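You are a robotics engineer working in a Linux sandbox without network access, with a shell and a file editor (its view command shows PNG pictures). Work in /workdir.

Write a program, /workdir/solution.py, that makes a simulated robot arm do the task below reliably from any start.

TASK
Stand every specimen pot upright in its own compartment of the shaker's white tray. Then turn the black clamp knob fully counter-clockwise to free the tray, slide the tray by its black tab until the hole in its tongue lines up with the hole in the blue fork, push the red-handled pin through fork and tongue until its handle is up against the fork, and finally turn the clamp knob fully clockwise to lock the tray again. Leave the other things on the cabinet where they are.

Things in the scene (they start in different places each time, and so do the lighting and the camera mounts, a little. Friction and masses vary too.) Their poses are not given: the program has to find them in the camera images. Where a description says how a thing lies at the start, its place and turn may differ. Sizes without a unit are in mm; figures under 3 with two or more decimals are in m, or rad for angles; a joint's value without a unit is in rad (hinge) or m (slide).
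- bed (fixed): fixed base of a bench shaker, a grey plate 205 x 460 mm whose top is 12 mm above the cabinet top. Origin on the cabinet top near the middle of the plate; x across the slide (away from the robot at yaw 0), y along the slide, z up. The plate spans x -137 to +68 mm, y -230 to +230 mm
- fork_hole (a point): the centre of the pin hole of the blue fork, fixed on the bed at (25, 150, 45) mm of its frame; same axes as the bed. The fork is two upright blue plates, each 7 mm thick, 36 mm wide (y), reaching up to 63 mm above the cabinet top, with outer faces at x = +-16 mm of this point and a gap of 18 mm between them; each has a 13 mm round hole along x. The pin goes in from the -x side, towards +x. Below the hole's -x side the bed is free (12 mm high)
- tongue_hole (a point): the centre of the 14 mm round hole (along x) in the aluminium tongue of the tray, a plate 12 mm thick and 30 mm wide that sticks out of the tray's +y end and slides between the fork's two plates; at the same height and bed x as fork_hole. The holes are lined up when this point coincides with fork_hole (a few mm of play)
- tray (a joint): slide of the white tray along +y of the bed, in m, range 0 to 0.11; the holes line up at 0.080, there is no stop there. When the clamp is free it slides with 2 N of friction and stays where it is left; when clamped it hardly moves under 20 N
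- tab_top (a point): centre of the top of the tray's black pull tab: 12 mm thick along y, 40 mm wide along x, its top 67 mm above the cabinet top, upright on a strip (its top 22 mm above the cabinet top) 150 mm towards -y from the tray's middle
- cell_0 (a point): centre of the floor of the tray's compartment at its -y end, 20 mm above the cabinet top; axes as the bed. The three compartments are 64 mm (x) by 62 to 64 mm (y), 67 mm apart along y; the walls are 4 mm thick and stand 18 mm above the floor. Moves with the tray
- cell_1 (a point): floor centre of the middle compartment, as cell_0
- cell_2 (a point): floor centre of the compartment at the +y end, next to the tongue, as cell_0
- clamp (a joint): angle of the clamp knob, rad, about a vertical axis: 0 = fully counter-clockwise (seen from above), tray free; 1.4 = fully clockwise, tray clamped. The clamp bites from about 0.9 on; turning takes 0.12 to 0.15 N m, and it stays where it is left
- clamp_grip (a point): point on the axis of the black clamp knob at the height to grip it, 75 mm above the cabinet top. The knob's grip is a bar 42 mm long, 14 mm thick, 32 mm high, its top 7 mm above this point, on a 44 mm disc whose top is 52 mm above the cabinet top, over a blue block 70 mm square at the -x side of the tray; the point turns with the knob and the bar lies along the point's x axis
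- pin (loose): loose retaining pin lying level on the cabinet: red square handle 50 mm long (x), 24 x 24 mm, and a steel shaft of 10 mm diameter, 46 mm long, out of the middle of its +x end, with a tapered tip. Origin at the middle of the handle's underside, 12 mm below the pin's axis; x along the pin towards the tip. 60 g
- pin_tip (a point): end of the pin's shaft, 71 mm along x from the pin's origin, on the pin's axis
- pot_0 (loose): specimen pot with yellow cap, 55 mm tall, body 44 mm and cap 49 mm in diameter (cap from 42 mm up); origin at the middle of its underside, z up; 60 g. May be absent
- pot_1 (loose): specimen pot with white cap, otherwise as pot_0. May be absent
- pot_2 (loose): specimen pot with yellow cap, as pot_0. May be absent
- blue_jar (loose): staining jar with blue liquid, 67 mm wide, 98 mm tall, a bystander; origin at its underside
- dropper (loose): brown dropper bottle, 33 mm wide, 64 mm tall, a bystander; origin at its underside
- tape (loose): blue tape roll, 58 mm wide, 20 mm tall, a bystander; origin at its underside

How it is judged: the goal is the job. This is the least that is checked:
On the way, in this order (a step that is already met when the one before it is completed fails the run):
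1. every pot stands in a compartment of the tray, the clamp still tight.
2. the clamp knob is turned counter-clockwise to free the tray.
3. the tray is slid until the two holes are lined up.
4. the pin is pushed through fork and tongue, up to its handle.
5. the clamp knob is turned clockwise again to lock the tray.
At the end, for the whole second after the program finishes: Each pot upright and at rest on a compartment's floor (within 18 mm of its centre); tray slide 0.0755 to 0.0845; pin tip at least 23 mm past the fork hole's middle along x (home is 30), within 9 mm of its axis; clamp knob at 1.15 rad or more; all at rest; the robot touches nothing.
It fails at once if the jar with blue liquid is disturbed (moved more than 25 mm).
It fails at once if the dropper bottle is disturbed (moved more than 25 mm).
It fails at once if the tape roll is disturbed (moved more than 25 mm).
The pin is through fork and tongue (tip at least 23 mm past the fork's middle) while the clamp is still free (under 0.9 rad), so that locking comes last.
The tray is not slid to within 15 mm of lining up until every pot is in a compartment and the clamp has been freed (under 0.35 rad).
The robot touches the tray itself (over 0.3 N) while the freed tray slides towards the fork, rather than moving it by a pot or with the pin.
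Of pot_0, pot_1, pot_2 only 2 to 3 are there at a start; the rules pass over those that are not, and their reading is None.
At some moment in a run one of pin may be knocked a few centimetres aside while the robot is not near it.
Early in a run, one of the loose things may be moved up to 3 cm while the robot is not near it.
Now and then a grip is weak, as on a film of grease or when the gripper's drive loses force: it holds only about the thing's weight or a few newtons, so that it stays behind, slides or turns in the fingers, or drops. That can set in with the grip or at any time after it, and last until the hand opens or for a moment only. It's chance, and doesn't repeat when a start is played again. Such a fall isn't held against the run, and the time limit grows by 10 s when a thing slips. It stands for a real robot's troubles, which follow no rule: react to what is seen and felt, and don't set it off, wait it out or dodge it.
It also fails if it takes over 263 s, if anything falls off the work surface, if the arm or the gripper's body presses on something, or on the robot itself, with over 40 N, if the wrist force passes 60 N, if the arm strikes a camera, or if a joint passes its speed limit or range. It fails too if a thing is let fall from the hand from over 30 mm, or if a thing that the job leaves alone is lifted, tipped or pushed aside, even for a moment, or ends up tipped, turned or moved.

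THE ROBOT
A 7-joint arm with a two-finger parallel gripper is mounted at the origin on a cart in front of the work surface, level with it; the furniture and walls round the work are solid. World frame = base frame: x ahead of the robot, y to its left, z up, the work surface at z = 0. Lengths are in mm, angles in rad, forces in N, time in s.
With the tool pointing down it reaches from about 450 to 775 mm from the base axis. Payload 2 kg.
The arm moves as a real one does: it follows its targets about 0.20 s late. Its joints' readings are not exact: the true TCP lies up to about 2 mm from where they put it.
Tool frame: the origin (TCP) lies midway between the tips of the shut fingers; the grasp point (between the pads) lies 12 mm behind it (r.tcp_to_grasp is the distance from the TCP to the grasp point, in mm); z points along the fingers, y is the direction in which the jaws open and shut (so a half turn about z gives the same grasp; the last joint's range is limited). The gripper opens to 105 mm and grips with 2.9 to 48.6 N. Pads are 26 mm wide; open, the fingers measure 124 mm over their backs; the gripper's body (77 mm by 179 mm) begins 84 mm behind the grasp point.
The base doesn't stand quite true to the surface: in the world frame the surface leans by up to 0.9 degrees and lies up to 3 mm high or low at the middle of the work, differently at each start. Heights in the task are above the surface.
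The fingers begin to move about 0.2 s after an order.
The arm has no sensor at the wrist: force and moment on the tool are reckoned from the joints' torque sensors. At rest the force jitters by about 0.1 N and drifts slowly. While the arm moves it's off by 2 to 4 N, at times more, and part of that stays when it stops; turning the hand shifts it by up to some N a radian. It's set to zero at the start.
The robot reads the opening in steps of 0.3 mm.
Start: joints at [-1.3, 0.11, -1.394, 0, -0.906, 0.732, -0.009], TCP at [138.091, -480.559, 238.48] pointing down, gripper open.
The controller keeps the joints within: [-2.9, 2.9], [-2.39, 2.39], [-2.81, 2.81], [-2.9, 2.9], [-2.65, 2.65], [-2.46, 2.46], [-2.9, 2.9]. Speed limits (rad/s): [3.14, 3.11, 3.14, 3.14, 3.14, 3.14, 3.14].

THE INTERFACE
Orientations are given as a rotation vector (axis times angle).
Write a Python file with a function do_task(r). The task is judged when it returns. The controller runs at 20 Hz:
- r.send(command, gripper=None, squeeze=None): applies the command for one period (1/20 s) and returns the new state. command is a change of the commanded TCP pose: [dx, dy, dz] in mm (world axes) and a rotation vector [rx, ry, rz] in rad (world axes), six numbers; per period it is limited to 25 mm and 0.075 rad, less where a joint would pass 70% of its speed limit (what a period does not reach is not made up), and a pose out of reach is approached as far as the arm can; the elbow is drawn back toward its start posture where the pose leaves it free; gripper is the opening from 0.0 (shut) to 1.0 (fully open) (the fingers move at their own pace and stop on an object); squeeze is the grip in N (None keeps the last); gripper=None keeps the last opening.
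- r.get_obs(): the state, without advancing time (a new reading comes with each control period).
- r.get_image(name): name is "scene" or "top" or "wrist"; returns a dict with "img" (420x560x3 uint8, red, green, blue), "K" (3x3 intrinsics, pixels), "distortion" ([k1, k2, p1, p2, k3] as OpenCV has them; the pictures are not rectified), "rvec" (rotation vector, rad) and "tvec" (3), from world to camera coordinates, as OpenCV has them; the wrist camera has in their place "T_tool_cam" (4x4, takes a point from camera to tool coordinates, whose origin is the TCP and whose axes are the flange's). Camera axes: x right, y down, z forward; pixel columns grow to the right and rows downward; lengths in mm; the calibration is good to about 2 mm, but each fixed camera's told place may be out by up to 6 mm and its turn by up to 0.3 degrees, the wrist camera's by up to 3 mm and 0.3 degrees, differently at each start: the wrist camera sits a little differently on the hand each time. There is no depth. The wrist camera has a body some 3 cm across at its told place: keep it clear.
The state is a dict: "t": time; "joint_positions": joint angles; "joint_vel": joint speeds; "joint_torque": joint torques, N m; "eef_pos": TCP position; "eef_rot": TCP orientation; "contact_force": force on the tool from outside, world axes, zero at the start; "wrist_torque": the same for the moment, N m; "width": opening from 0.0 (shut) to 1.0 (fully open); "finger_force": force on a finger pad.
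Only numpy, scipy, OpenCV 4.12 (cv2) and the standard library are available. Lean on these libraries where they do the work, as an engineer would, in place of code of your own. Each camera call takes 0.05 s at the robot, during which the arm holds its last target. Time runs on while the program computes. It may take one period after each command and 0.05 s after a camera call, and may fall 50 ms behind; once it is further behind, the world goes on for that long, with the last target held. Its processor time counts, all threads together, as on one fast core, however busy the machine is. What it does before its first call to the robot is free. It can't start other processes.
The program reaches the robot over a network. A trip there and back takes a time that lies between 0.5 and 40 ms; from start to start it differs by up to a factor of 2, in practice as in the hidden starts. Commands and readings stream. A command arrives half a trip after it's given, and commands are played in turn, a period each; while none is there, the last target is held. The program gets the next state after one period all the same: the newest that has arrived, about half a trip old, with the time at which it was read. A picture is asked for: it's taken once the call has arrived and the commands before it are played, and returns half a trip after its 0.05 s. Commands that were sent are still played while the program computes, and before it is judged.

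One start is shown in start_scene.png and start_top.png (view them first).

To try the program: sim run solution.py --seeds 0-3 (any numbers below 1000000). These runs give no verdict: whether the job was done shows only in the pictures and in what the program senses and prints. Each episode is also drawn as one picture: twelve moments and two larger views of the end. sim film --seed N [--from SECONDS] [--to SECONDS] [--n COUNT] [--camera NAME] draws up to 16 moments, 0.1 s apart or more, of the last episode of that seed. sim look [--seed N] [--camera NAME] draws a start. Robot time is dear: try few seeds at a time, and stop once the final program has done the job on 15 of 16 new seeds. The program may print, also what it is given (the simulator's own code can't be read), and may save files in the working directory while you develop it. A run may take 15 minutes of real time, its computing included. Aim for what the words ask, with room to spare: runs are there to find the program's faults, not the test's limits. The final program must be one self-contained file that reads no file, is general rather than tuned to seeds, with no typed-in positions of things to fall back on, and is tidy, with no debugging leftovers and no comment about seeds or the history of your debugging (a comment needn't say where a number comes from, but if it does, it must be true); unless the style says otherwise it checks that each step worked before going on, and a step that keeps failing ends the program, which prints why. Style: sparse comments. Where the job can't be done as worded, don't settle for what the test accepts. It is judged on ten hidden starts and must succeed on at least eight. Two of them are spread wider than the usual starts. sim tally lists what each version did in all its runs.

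View /workdir/start_scene.png

View /workdir/start_top.png

```bash
cd /workdir; ls -la; sim --help; sim run --help; sim look --help; sim film --help; nproc; python3 -V
```

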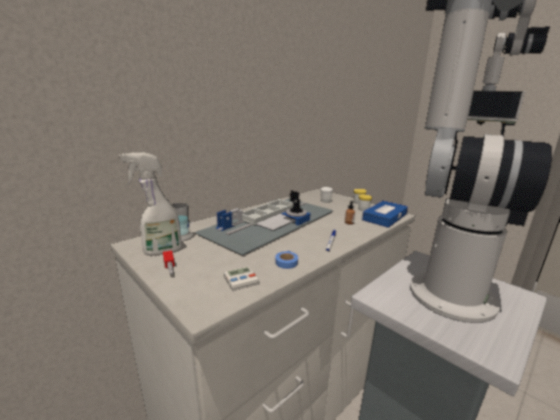

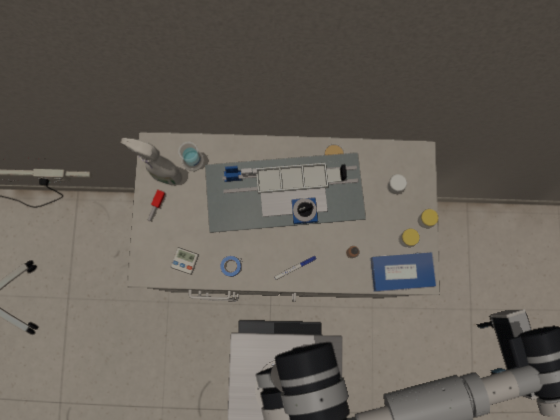

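```text
total 516
drwxr-xr-x  3 agent agent   4096 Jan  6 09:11 .
drwxr-xr-x 23 root  root    4096 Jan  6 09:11 ..
drwxr-xr-x  2 agent agent   4096 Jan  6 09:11 pics
-rw-r--r--  1 agent agent 295970 Jan  1  1970 start_scene.png
-rw-r--r--  1 agent agent 213103 Jan  1  1970 start_top.png
usage: sim [-h] {run,look,film,tally} ...

positional arguments:
  {run,look,film,tally}

options:
  -h, --help            show this help message and exit
usage: sim run [-h] [--seeds SEEDS] [--film] program

positional arguments:
  program

options:
  -h, --help     show this help message and exit
  --seeds SEEDS
  --film
usage: sim look [-h] [--seed SEED] [--camera CAMERA]

options:
  -h, --help       show this help message and exit
  --seed SEED
  --camera CAMERA
usage: sim film [-h] [--seed SEED] [--from START] [--to STOP] [--n N]
                [--camera CAMERA]

options:
  -h, --help       show this help message and exit
  --seed SEED
  --from START
  --to STOP
  --n N
  --camera CAMERA
4
Python 3.13.15
```

```bash
cd /workdir; for s in 0 1 2 3 4 5 6 7; do sim look --seed $s --camera top; done; sim look --seed 0 --camera wrist; sim look --seed 0;  ls -la pics; python3 -c "import cv2, scipy, numpy; print(cv2.__version__, scipy.__version__, numpy.__version__)"; pip list 2>/dev/null
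```

```text
picture: /workdir/pics/look_1.png
picture: /workdir/pics/look_2.png
picture: /workdir/pics/look_3.png
picture: /workdir/pics/look_4.png
picture: /workdir/pics/look_5.png
picture: /workdir/pics/look_6.png
picture: /workdir/pics/look_7.png
picture: /workdir/pics/look_8.png
picture: /workdir/pics/look_9.png
picture: /workdir/pics/look_10.png
total 2228
drwxr-xr-x 2 agent agent   4096 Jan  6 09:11 .
drwxr-xr-x 3 agent agent   4096 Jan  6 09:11 ..
-rw-r--r-- 1 agent agent 214083 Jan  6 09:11 look_1.png
-rw-r--r-- 1 agent agent 293637 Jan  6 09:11 look_10.png
-rw-r--r-- 1 agent agent 214303 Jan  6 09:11 look_2.png
-rw-r--r-- 1 agent agent 218914 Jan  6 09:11 look_3.png
-rw-r--r-- 1 agent agent 214343 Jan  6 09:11 look_4.png
-rw-r--r-- 1 agent agent 212527 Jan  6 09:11 look_5.png
-rw-r--r-- 1 agent agent 217085 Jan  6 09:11 look_6.png
-rw-r--r-- 1 agent agent 212733 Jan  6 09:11 look_7.png
-rw-r--r-- 1 agent agent 216671 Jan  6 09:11 look_8.png
-rw-r--r-- 1 agent agent 244910 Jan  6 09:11 look_9.png
4.12.0 1.16.1 2.3.5
```

```bash
cd /workdir; mkdir -p dev; cat > dev/mont.py <<'E'
import cv2,sys,numpy as np
ims=[cv2.resize(cv2.imread(f'pics/look_{i}.png')[100:330,90:480],None,fx=2,fy=2,interpolation=cv2.INTER_CUBIC) for i in range(1,9)]
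cv2.imwrite('dev/m.png',np.vstack([np.hstack(ims[i:i+2]) for i in range(0,8,2)]))
E
python3 dev/mont.py
```

View /workdir/dev/m.png

View /workdir/pics/look_9.png

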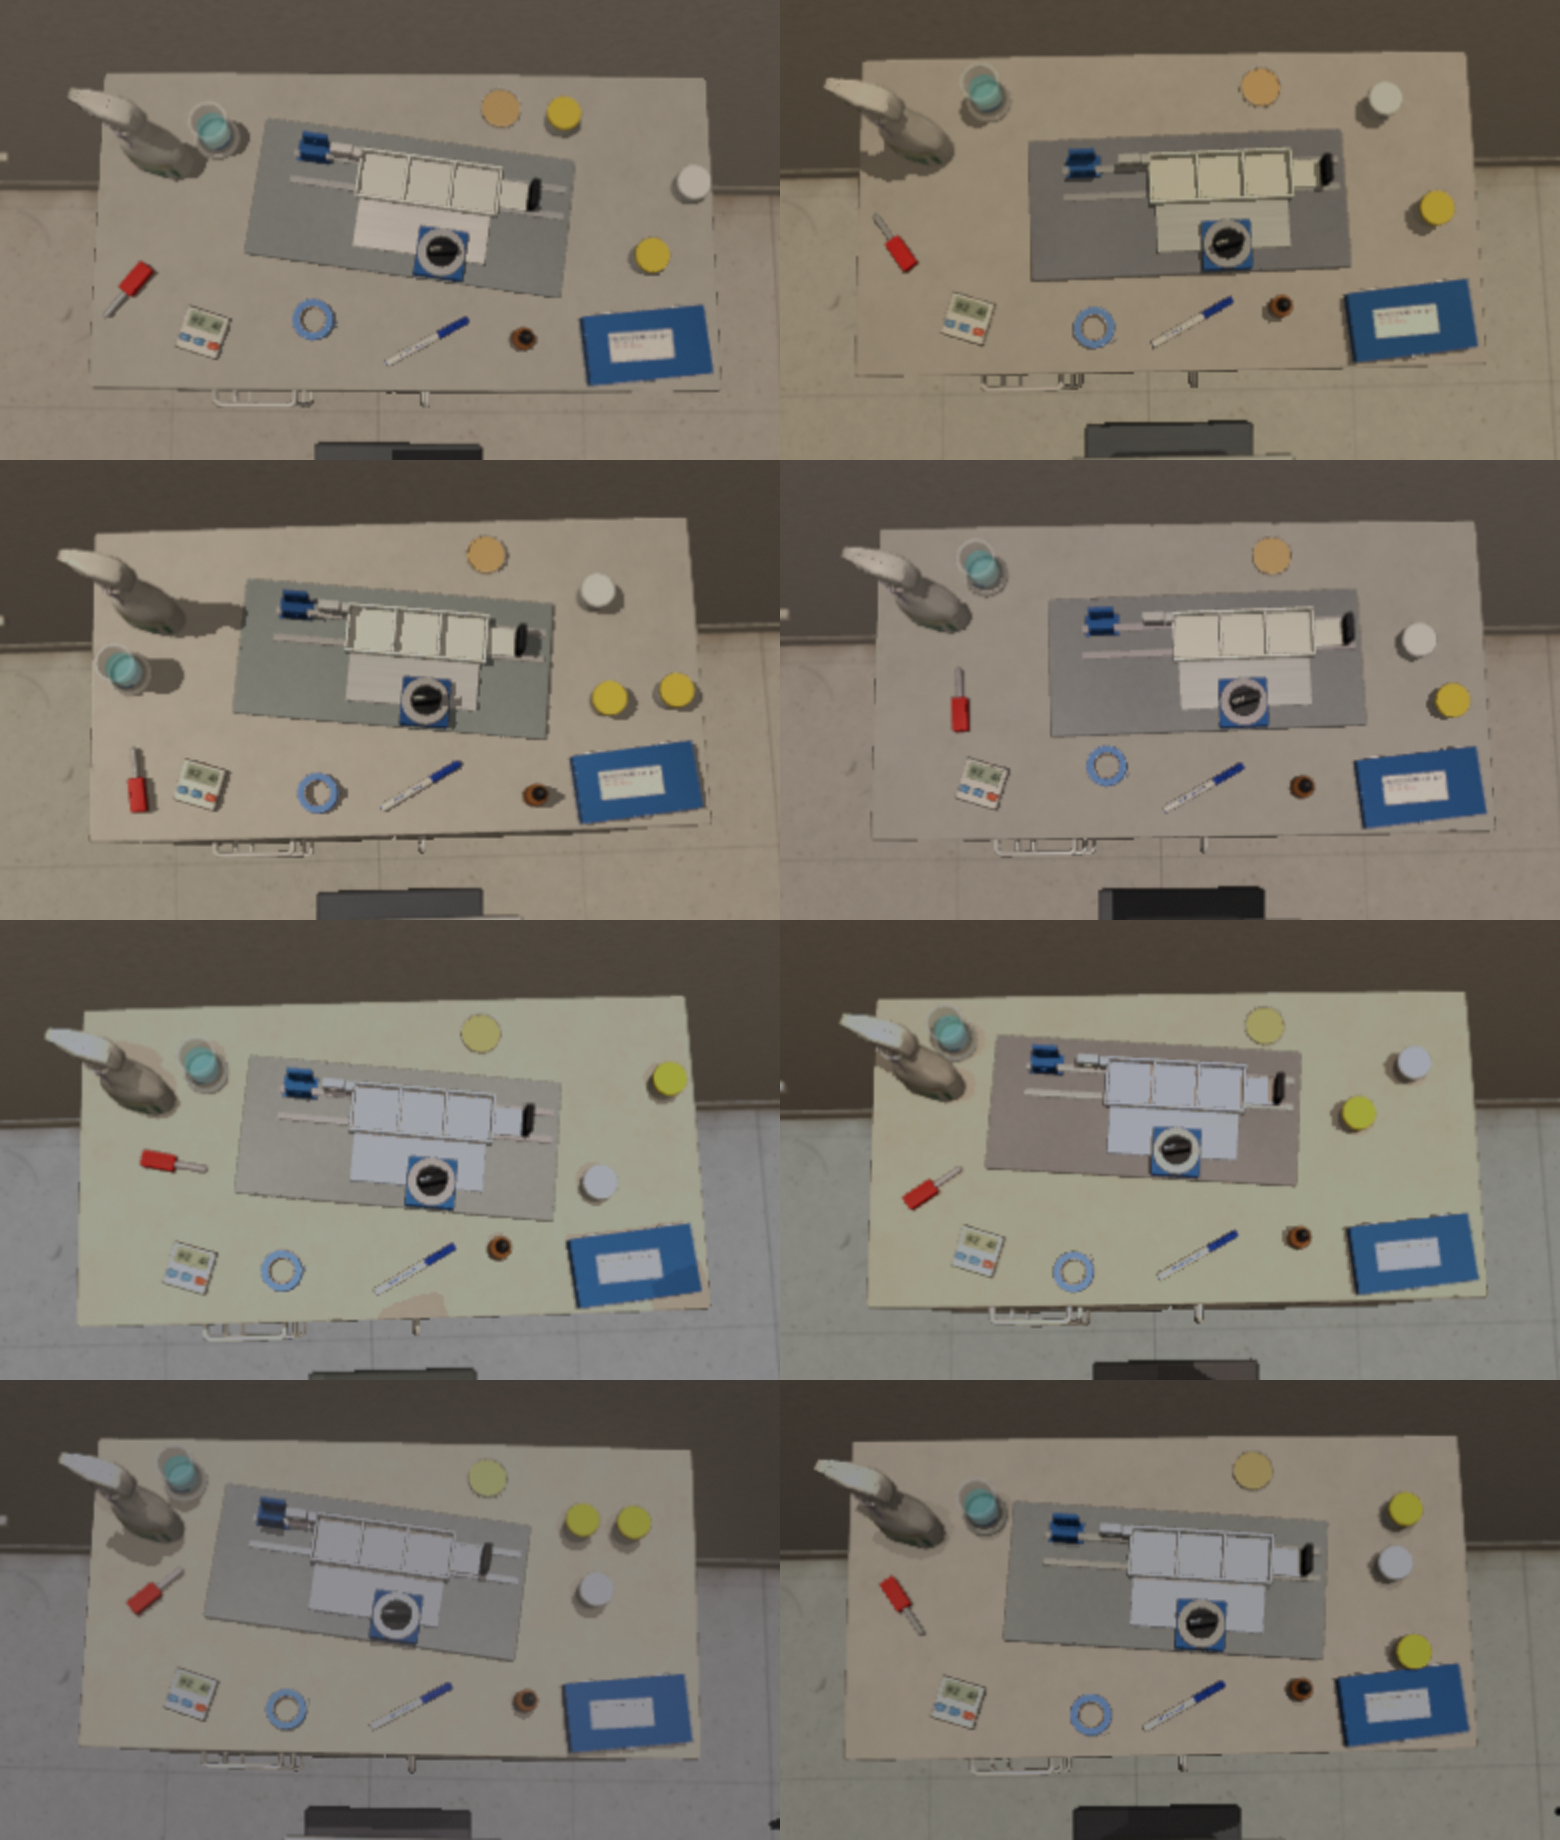

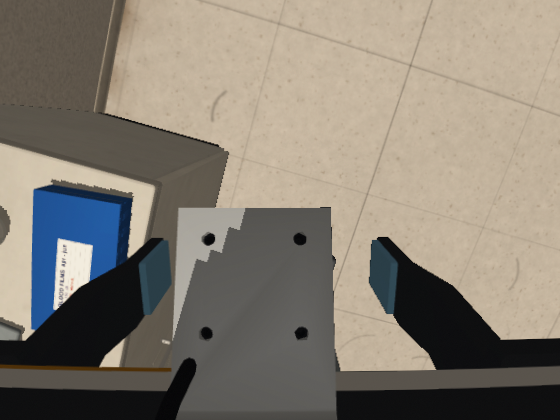

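```bash
cd /workdir; cat > dev/p1.py <<'E'
import numpy as np, cv2, pickle
from scipy.spatial.transform import Rotation as R
np.set_printoptions(precision=3,suppress=True,linewidth=160)
def do_task(r):
    o=r.get_obs(); print(o, r.tcp_to_grasp, [a for a in dir(r) if a[0]!='_'])
    print(R.from_rotvec(o['eef_rot']).as_matrix())
    for n in ['top','scene','wrist']:
        d=r.get_image(n); print(n,{k:v for k,v in d.items() if k!='img'})
        if n!='wrist':
            Rm=R.from_rotvec(np.ravel(d['rvec'])).as_matrix(); print('pos',-Rm.T@np.ravel(d['tvec']))
        pickle.dump(d,open(f'dev/{n}0.pk','wb'))
E
sim run dev/p1.py --seeds 0
```

```text
seed 0: ran (1.47 s)
  peaks (forces smoothed over 0.04 s; joint_speed as a share of its limit): {'wrist_N': 0.02, 'joint_speed': 0.0}
  printed:
    {'t': 0.0, 'joint_positions': array([-1.3  ,  0.111, -1.395,  0.   , -0.906,  0.732, -0.009]), 'joint_vel': array([-0.002, -0.001, -0.002,  0.   , -0.   ,  0.002,  0.   ]), 'joint_torque': array([ -0.097, -20.859,  17.649,  -0.555,   1.499,  -0.026,   0.027]), 'eef_pos': array([ 138.047, -480.293,  237.89 ]), 'eef_rot': array([-1.889, -2.509, -0.001]), 'contact_force': array([0., 0., 0.]), 'wrist_torque': array([-0.002, -0.002, -0.004]), 'finger_force': 0.0, 'width': 0.9990492489066364} 11.5 ['Unreachable', 'get_image', 'get_obs', 'send', 'tcp_to_grasp']
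    [[-0.276  0.961 -0.   ]
     [ 0.961  0.276  0.001]
     [ 0.001  0.    -1.   ]]
    top {'K': array([[513.203,   0.   , 275.532],
           [  0.   , 513.203, 211.686],
           [  0.   ,   0.   ,   1.   ]]), 'distortion': array([-0.092,  0.   ,  0.   ,  0.   ,  0.   ]), 'rvec': array([ 2.13 , -2.126,  0.178]), 'tvec': array([  58.387,  506.421, 1410.444])}
    pos [ 255.65    49.973 1476.946]
    scene {'K': array([[301.949,   0.   , 278.992],
           [  0.   , 301.949, 211.595],
           [  0.   ,   0.   ,   1.   ]]), 'distortion': array([-0.029,  0.   ,  0.   ,  0.   ,  0.   ]), 'rvec': array([ 0.835, -2.072,  1.457]), 'tvec': array([351.134, 159.95 , 623.586])}
    pos [-141.663  619.843  365.328]
    wrist {'K': array([[358.67 ,   0.   , 278.613],
           [  0.   , 358.67 , 209.46 ],
           [  0.   ,   0.   ,   1.   ]]), 'distortion': array([-0.046,  0.   ,  0.   ,  0.   ,  0.   ]), 'T_tool_cam': array([[   0.   ,    0.973,    0.231,  -68.889],
           [  -1.   ,    0.   ,   -0.   ,   -5.876],
           [  -0.   ,   -0.231,    0.973, -178.423],
           [   0.   ,    0.   ,    0.   ,    1.   ]])}
1 run
```

```bash
cd /workdir; cat > dev/p2.py <<'E'
import numpy as np, cv2, pickle, time
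from scipy.spatial.transform import Rotation as R
np.set_printoptions(precision=3,suppress=True,linewidth=160)
def down(yaw): return R.from_euler('z',yaw)*R.from_matrix(np.diag([-1.,1,-1]))
def do_task(r):
    o=r.get_obs(); S={'p':o['eef_pos'].copy(),'R':R.from_rotvec(o['eef_rot'])}
    rec=[];log=[]
    def go(p,yaw,v=250,w=1.0):
        p=np.array(p,float); d=p-S['p']; rv=(down(yaw)*S['R'].inv()).as_rotvec()
        n=int(max(np.linalg.norm(d)/v,np.linalg.norm(rv)/w,0.3)*1.5*20)+1
        s=np.linspace(0,1,n+1); s=3*s*s-2*s**3
        for ds in np.diff(s): log.append(r.send(np.r_[d*ds,rv*ds]))
        S['p']=p;S['R']=down(yaw)
        for i in range(12): o=r.send(np.zeros(6)); log.append(o)
        print(round(o['t'],2),p,yaw,o['eef_pos']-p,(R.from_rotvec(o['eef_rot'])*S['R'].inv()).as_rotvec(),o['joint_positions'],o['contact_force'])
    def snap(n='wrist'):
        d=r.get_image(n); d['o']=r.get_obs(); d['name']=n; rec.append(d)
    snap('top');snap('scene')
    go([420,-330,240],-0.6);snap()
    go([560,-330,180],0);snap()
    go([600,-80,180],0);snap()
    go([600,80,180],0);snap()
    go([600,120,130],0);snap()
    go([620,120,130],1.5);snap()
    go([620,120,130],-1.5);snap()
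    go([620,-80,130],-1.5);snap()
    go([600,-80,130],0);snap()
    go([520,200,200],0);snap()
    go([470,330,200],0);snap()
    r.send(np.zeros(6),gripper=0.0)
    for i in range(30):
        o=r.send(np.zeros(6)); print(round(o['width']*105,1),end=' ')
    snap();snap('top');snap('scene')
    pickle.dump((rec,log),open(f'dev/p2_{int(time.time())}.pk','wb'))
E
cat > dev/o.py <<'E'
import numpy as np, cv2, pickle
d=pickle.load(open('dev/top0.pk','rb'))
X,Y=np.meshgrid(np.arange(900,250,-1.),np.arange(550,-550,-1.),indexing='ij')
P=np.stack([X,Y,0*X],-1).reshape(-1,3)
uv=cv2.projectPoints(P,d['rvec'],d['tvec'],d['K'],d['distortion'])[0].reshape(*X.shape,2).astype(np.float32)
im=cv2.remap(d['img'][...,::-1],uv[...,0],uv[...,1],cv2.INTER_CUBIC)
for x in range(300,900,100): cv2.line(im,(0,900-x),(1100,900-x),(0,255,0),1); cv2.putText(im,str(x),(0,900-x),0,.5,(0,255,0))
for y in range(-500,600,100): cv2.line(im,(550-y,0),(550-y,650),(0,255,0),1); cv2.putText(im,str(y),(550-y,15),0,.5,(0,255,0))
cv2.imwrite('dev/m.png',im)
E
python3 dev/o.py
```

View /workdir/dev/m.png

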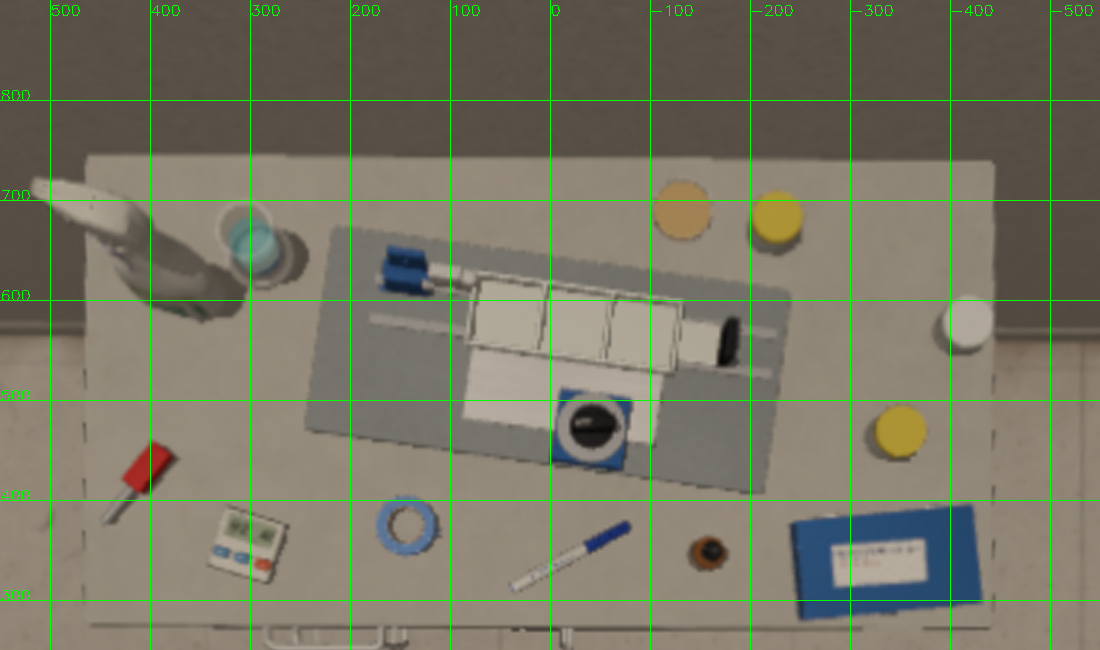

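```bash
cd /workdir; sim run dev/p2.py --seeds 0; cat > dev/show.py <<'E'
import cv2,sys,numpy as np,pickle
rec,log=pickle.load(open(sys.argv[1],'rb'))
ims=[d['img'][...,::-1] for d in rec if d['name']=='wrist']
while len(ims)%3: ims.append(ims[0]*0)
cv2.imwrite('dev/m.png',np.vstack([np.hstack(ims[i:i+3]) for i in range(0,len(ims),3)]))
E
mv dev/p2_1*.pk dev/p2_s0.pk; python3 dev/show.py dev/p2_s0.pk
```

View /workdir/dev/m.png

```text
seed 0: ran (29.33 s)
  peaks (forces smoothed over 0.04 s; joint_speed as a share of its limit): {'wrist_N': 0.93, 'joint_speed': 0.32}
  printed:
    2.67 [ 420. -330.  240.] -0.6 [-0.189 -0.38   0.63 ] [-0.001 -0.001 -0.   ] [-0.675  0.198 -1.296  0.    -0.878  0.768 -0.075] [-4.408 -0.26  -1.158]
    4.28 [ 560. -330.  180.] 0 [-0.256 -0.597  1.018] [-0.001 -0.002 -0.001] [-0.54   0.529 -1.026  0.    -0.749  0.836 -0.54 ] [-6.178 -1.493 -0.419]
    6.48 [600. -80. 180.] 0 [-0.042 -0.627  0.727] [-0.    -0.002 -0.001] [-0.141  0.406 -1.185  0.    -0.785  0.764 -0.141] [-5.546 -2.25  -0.987]
    8.14 [600.  80. 180.] 0 [-0.194 -0.611  0.542] [ 0.    -0.001 -0.001] [ 0.124  0.406 -1.185  0.    -0.787  0.762  0.125] [-5.292 -2.147 -0.388]
    9.3 [600. 120. 130.] 0 [ 0.213 -0.345  0.966] [ 0.    -0.002 -0.   ] [ 0.189  0.451 -1.239  0.    -0.751  0.698  0.19 ] [-6.763 -3.47   0.461]
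    12.26 [620. 120. 130.] 1.5 [ 0.065 -0.632  0.414] [ 0. -0.  0.] [ 0.183  0.505 -1.17   0.    -0.739  0.728 -1.317] [-3.841 -8.585 -1.256]
    17.42 [620. 120. 130.] -1.5 [ 0.242 -0.959  0.413] [-0.001  0.    -0.002] [ 0.183  0.506 -1.168 -0.    -0.739  0.729  1.685] [ 0.604 -0.988 -0.696]
    19.32 [620. -80. 130.] -1.5 [-0.447 -0.062  0.51 ] [-0.002  0.001  0.001] [-0.134  0.488 -1.191 -0.002 -0.745  0.718  1.365] [ 1.153  0.079 -0.859]
    22.28 [600. -80. 130.] 0 [ 0.118 -1.05   0.649] [-0.002 -0.001  0.   ] [-0.14   0.435 -1.26  -0.002 -0.758  0.687 -0.14 ] [-5.923 -2.084 -0.416]
    24.74 [520. 200. 200.] 0 [ 0.188 -0.366  1.916] [ 0.001 -0.003 -0.   ] [ 0.359  0.268 -1.304 -0.    -0.838  0.728  0.359] [-6.839 -2.719  0.031]
    26.25 [470. 330. 200.] 0 [-0.026 -0.555  0.595] [ 0.    -0.001 -0.001] [ 0.604  0.315 -1.251 -0.    -0.824  0.75   0.604] [-5.847 -3.264  0.151]
    104.9 104.9 104.9 102.1 95.5 87.6 79.1 70.6 61.8 53.3 44.5 35.7 27.2 18.4 9.6 3.4 1.1 0.6 0.6 0.6 0.6 0.6 0.6 0.6 0.6 0.6 0.6 0.6 0.6 0.6 
seed 0 drawn, picture: /workdir/pics/film_2_0.png
1 run
```

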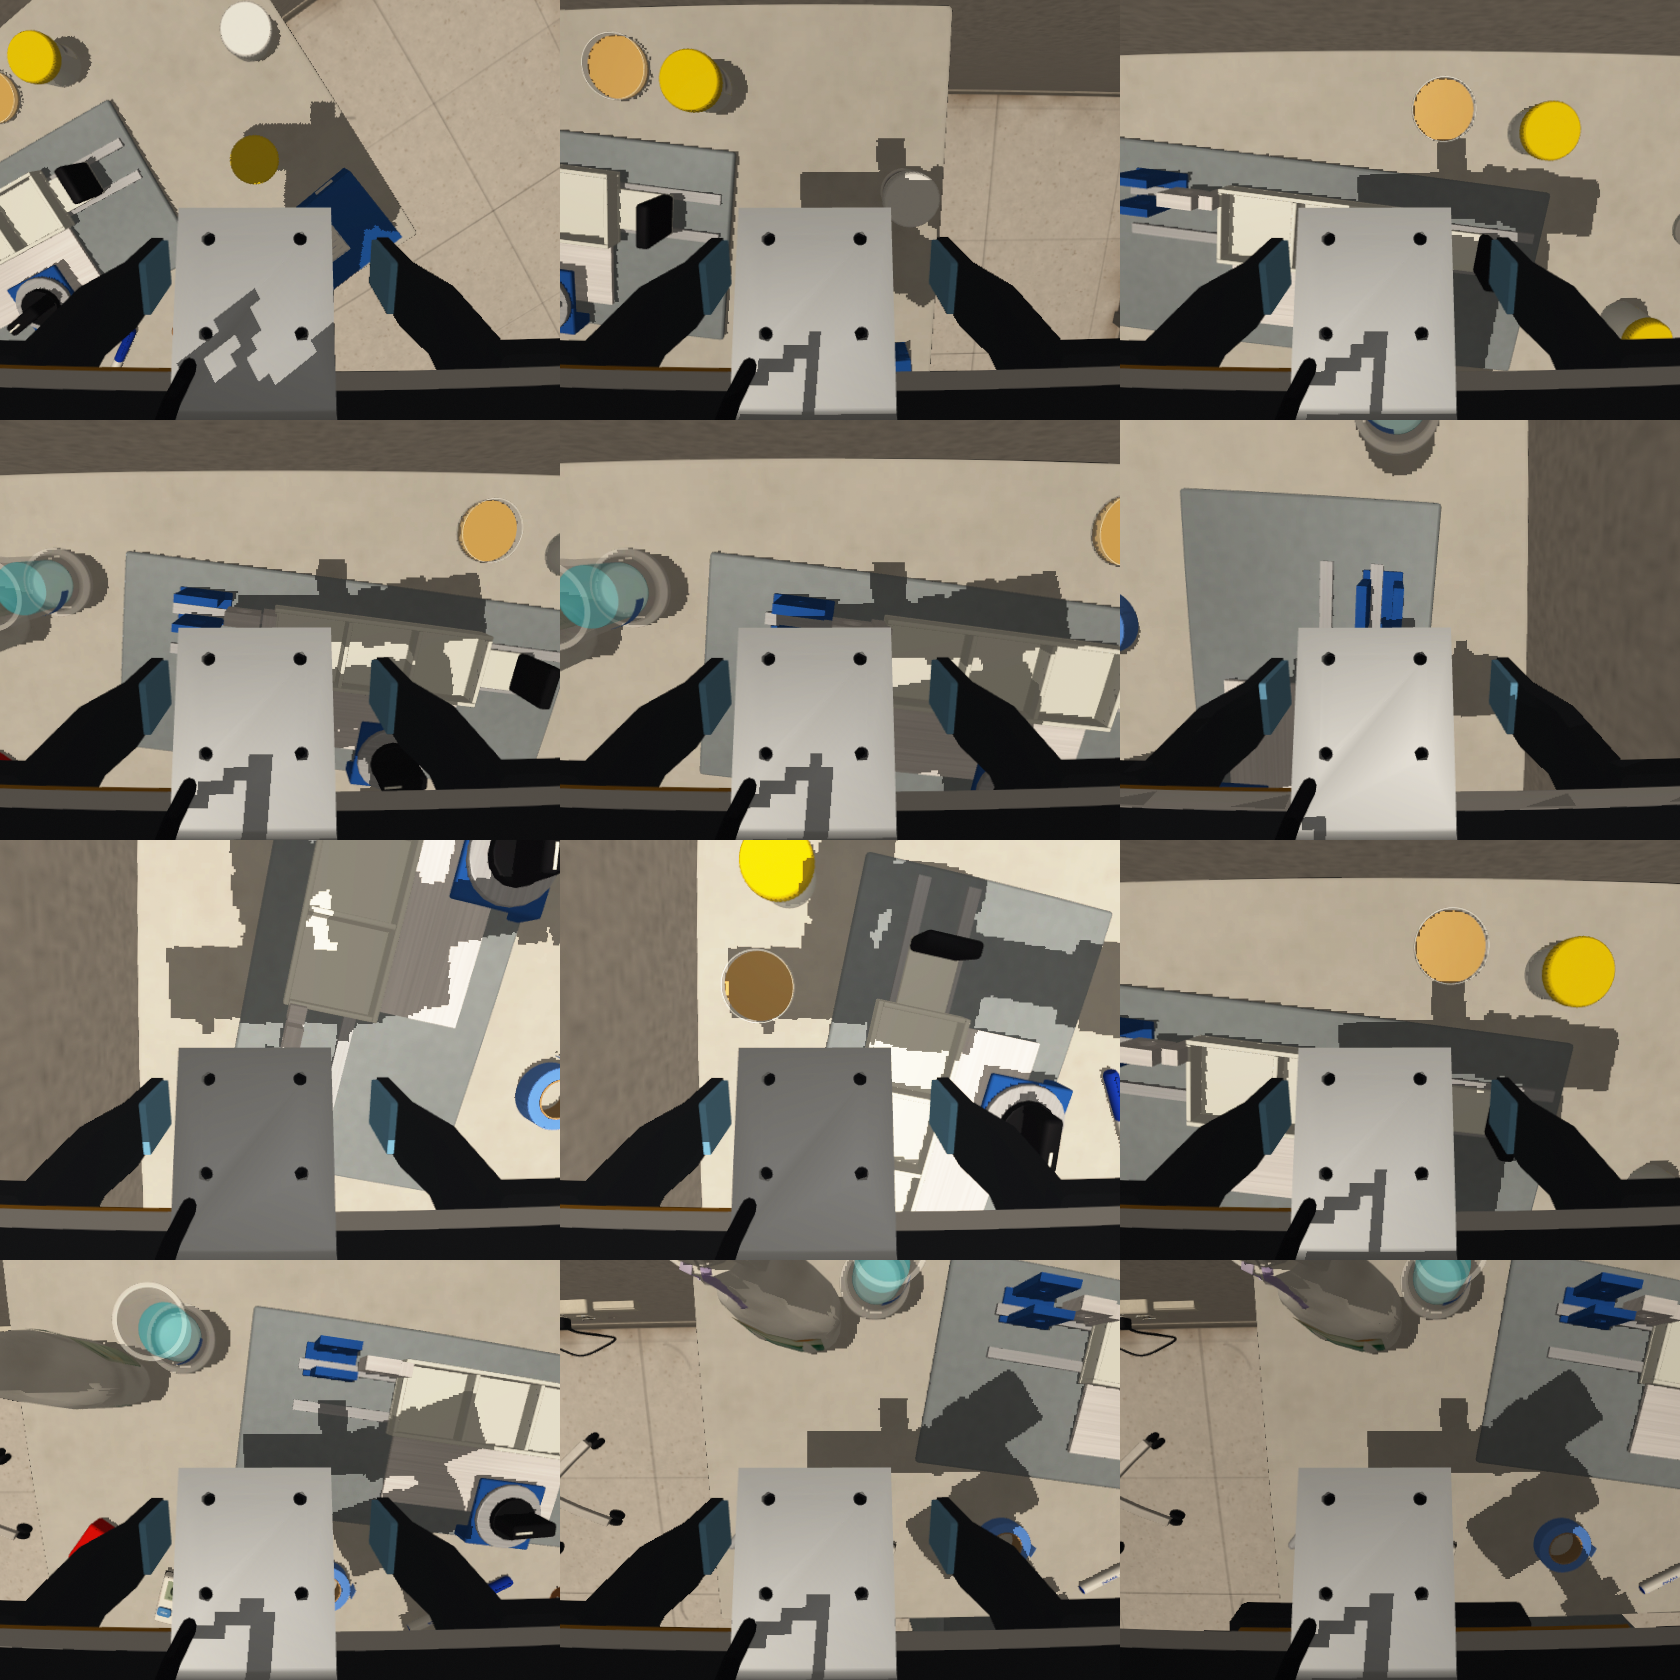

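View /workdir/pics/film_2_0.png

```bash
cd /workdir; cat > dev/z.py <<'E'
import cv2,sys,numpy as np,pickle
rec,log=pickle.load(open('dev/p2_s0.pk','rb'))
w=[d['img'][...,::-1] for d in rec if d['name']=='wrist']
def z(im,x,y,wd,h,f): return cv2.resize(im[y:y+h,x:x+wd],None,fx=f,fy=f,interpolation=cv2.INTER_CUBIC)
a=z(w[9],280,50,280,160,5)
b=z(w[10],420,0,140,100,5)
c=z(rec[-1]['img'][...,::-1],140,0,280,200,2.5)
cv2.imwrite('dev/m.png',np.vstack([a,np.hstack([b,c])]))
E
python3 dev/z.py
```

View /workdir/dev/m.png

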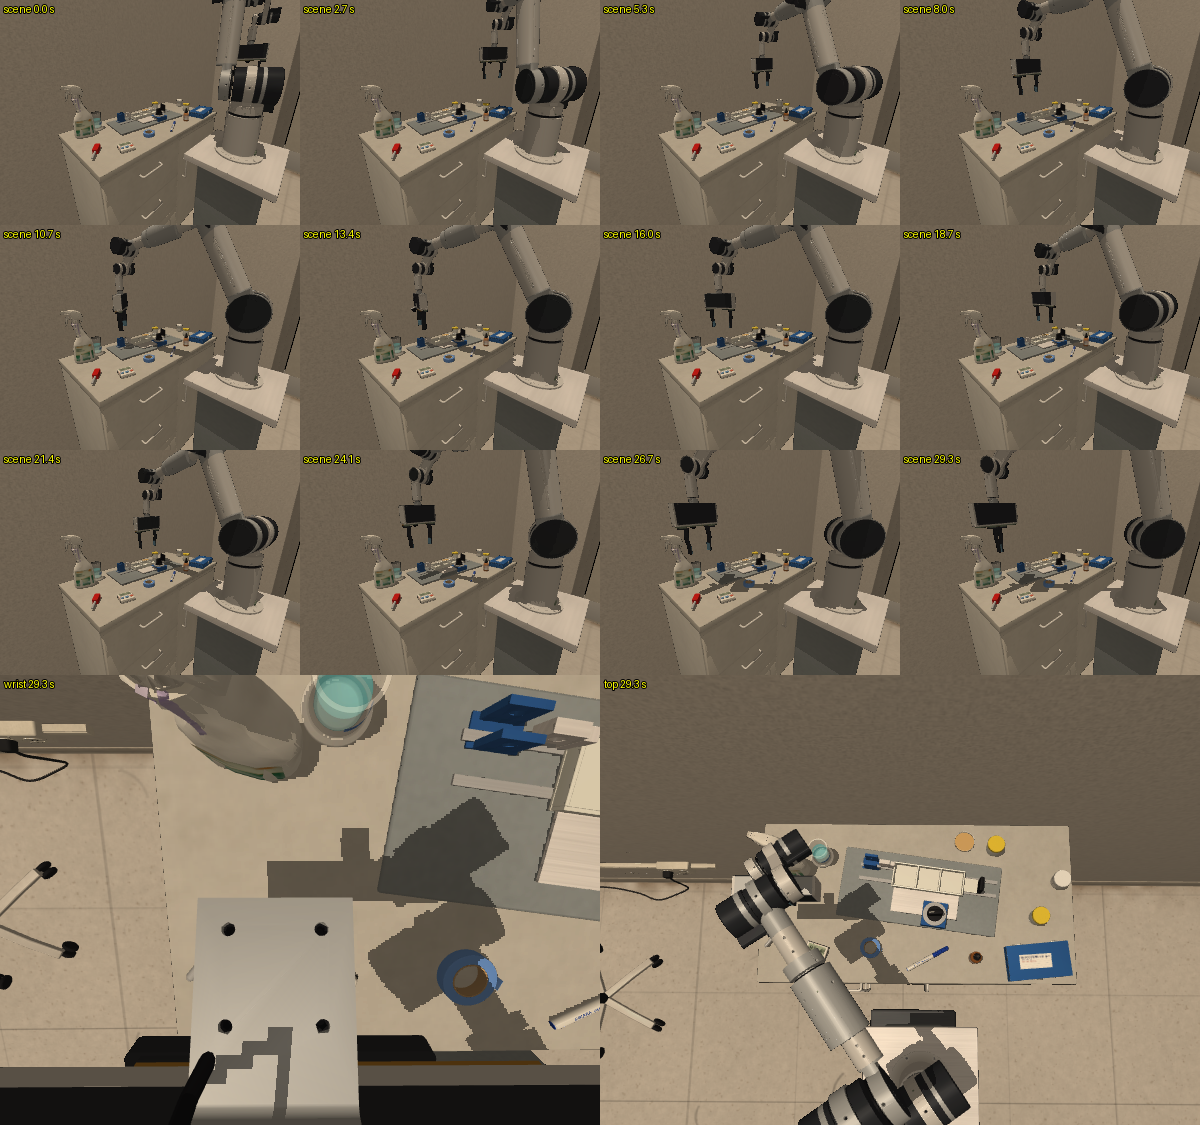

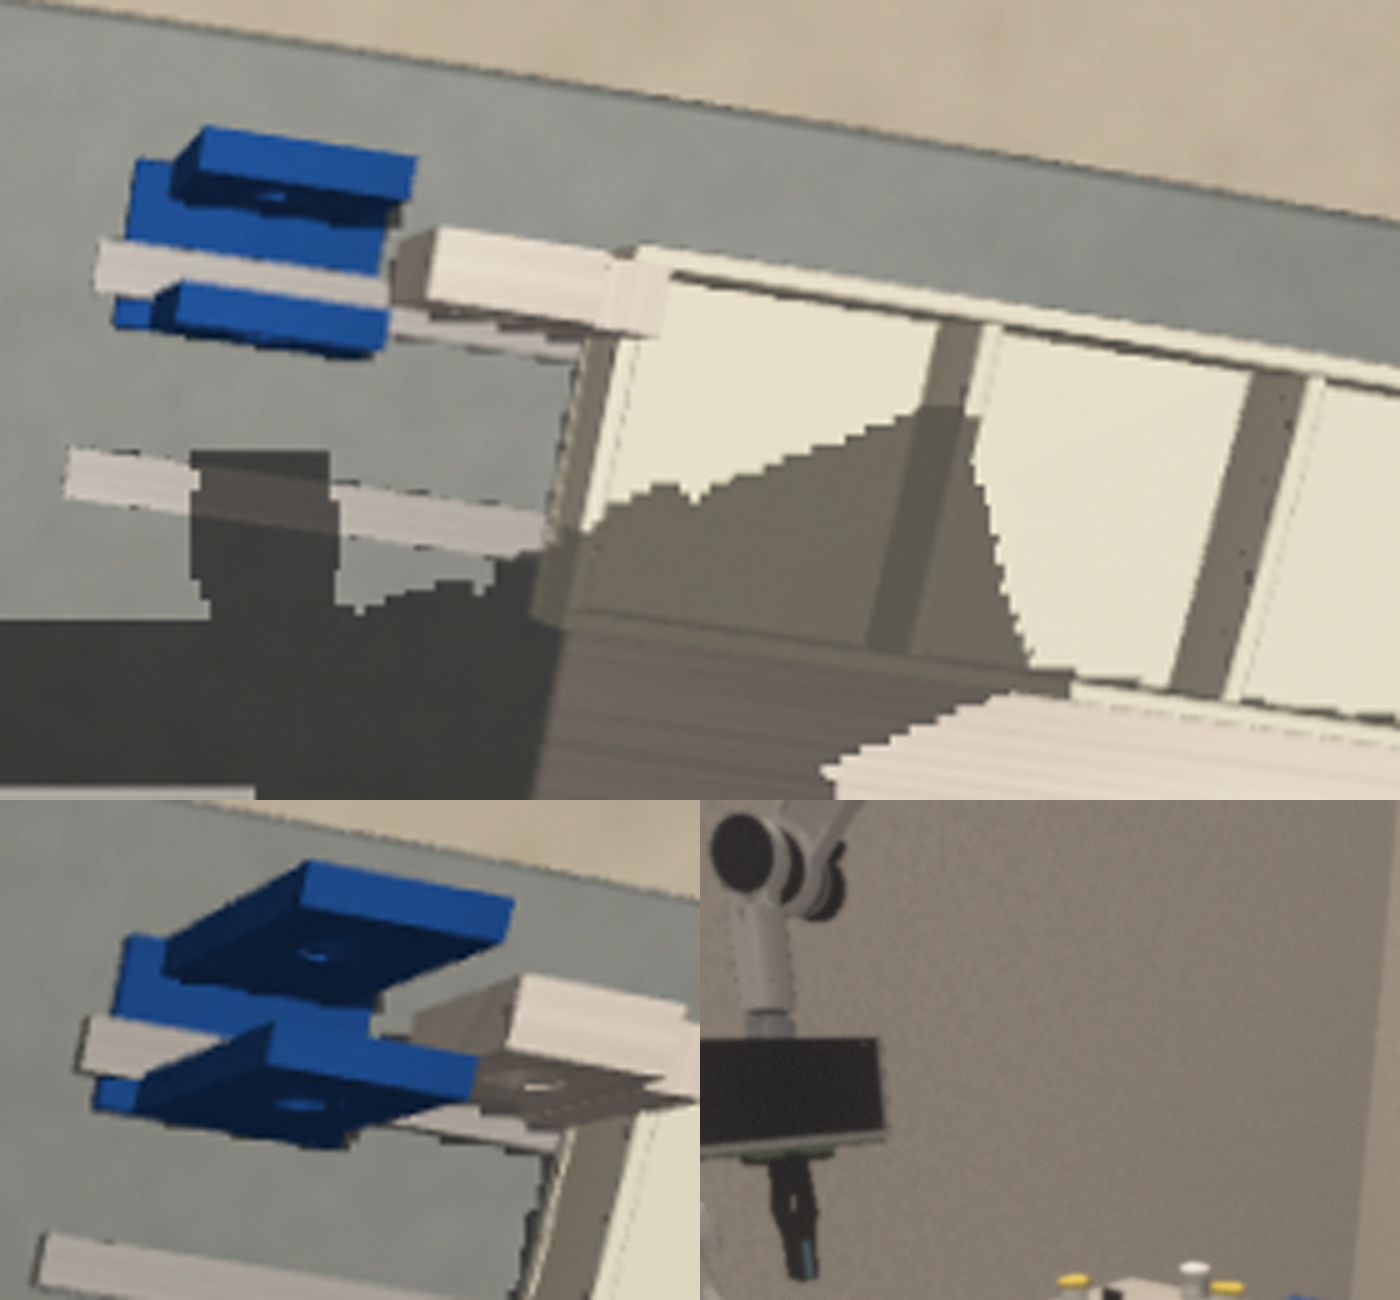

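```bash
cd /workdir; mkdir -p dev/top dev/wr; time (for s in $(seq 0 59); do f=$(sim look --seed $s --camera top | awk '{print $2}'); mv $f dev/top/$s.png; done); for s in 0 1 2 3 4 5; do f=$(sim look --seed $s --camera wrist | awk '{print $2}'); mv $f dev/wr/$s.png; done
cat > dev/mont.py <<'E'
import cv2,sys,numpy as np
ims=[cv2.imread(f'dev/top/{i}.png')[105:315,100:470] for i in range(8,48)]
cv2.imwrite('dev/m.png',np.vstack([np.hstack(ims[i:i+5]) for i in range(0,40,5)]))
ims=[cv2.imread(f'dev/wr/{i}.png') for i in range(6)]
cv2.imwrite('dev/m2.png',np.vstack([np.hstack(ims[i:i+3]) for i in range(0,6,3)]))
E
python3 dev/mont.py
```

View /workdir/dev/m.png

View /workdir/dev/m2.png

```text

real	1m45.504s
user	0m1.687s
sys	0m0.483s
```

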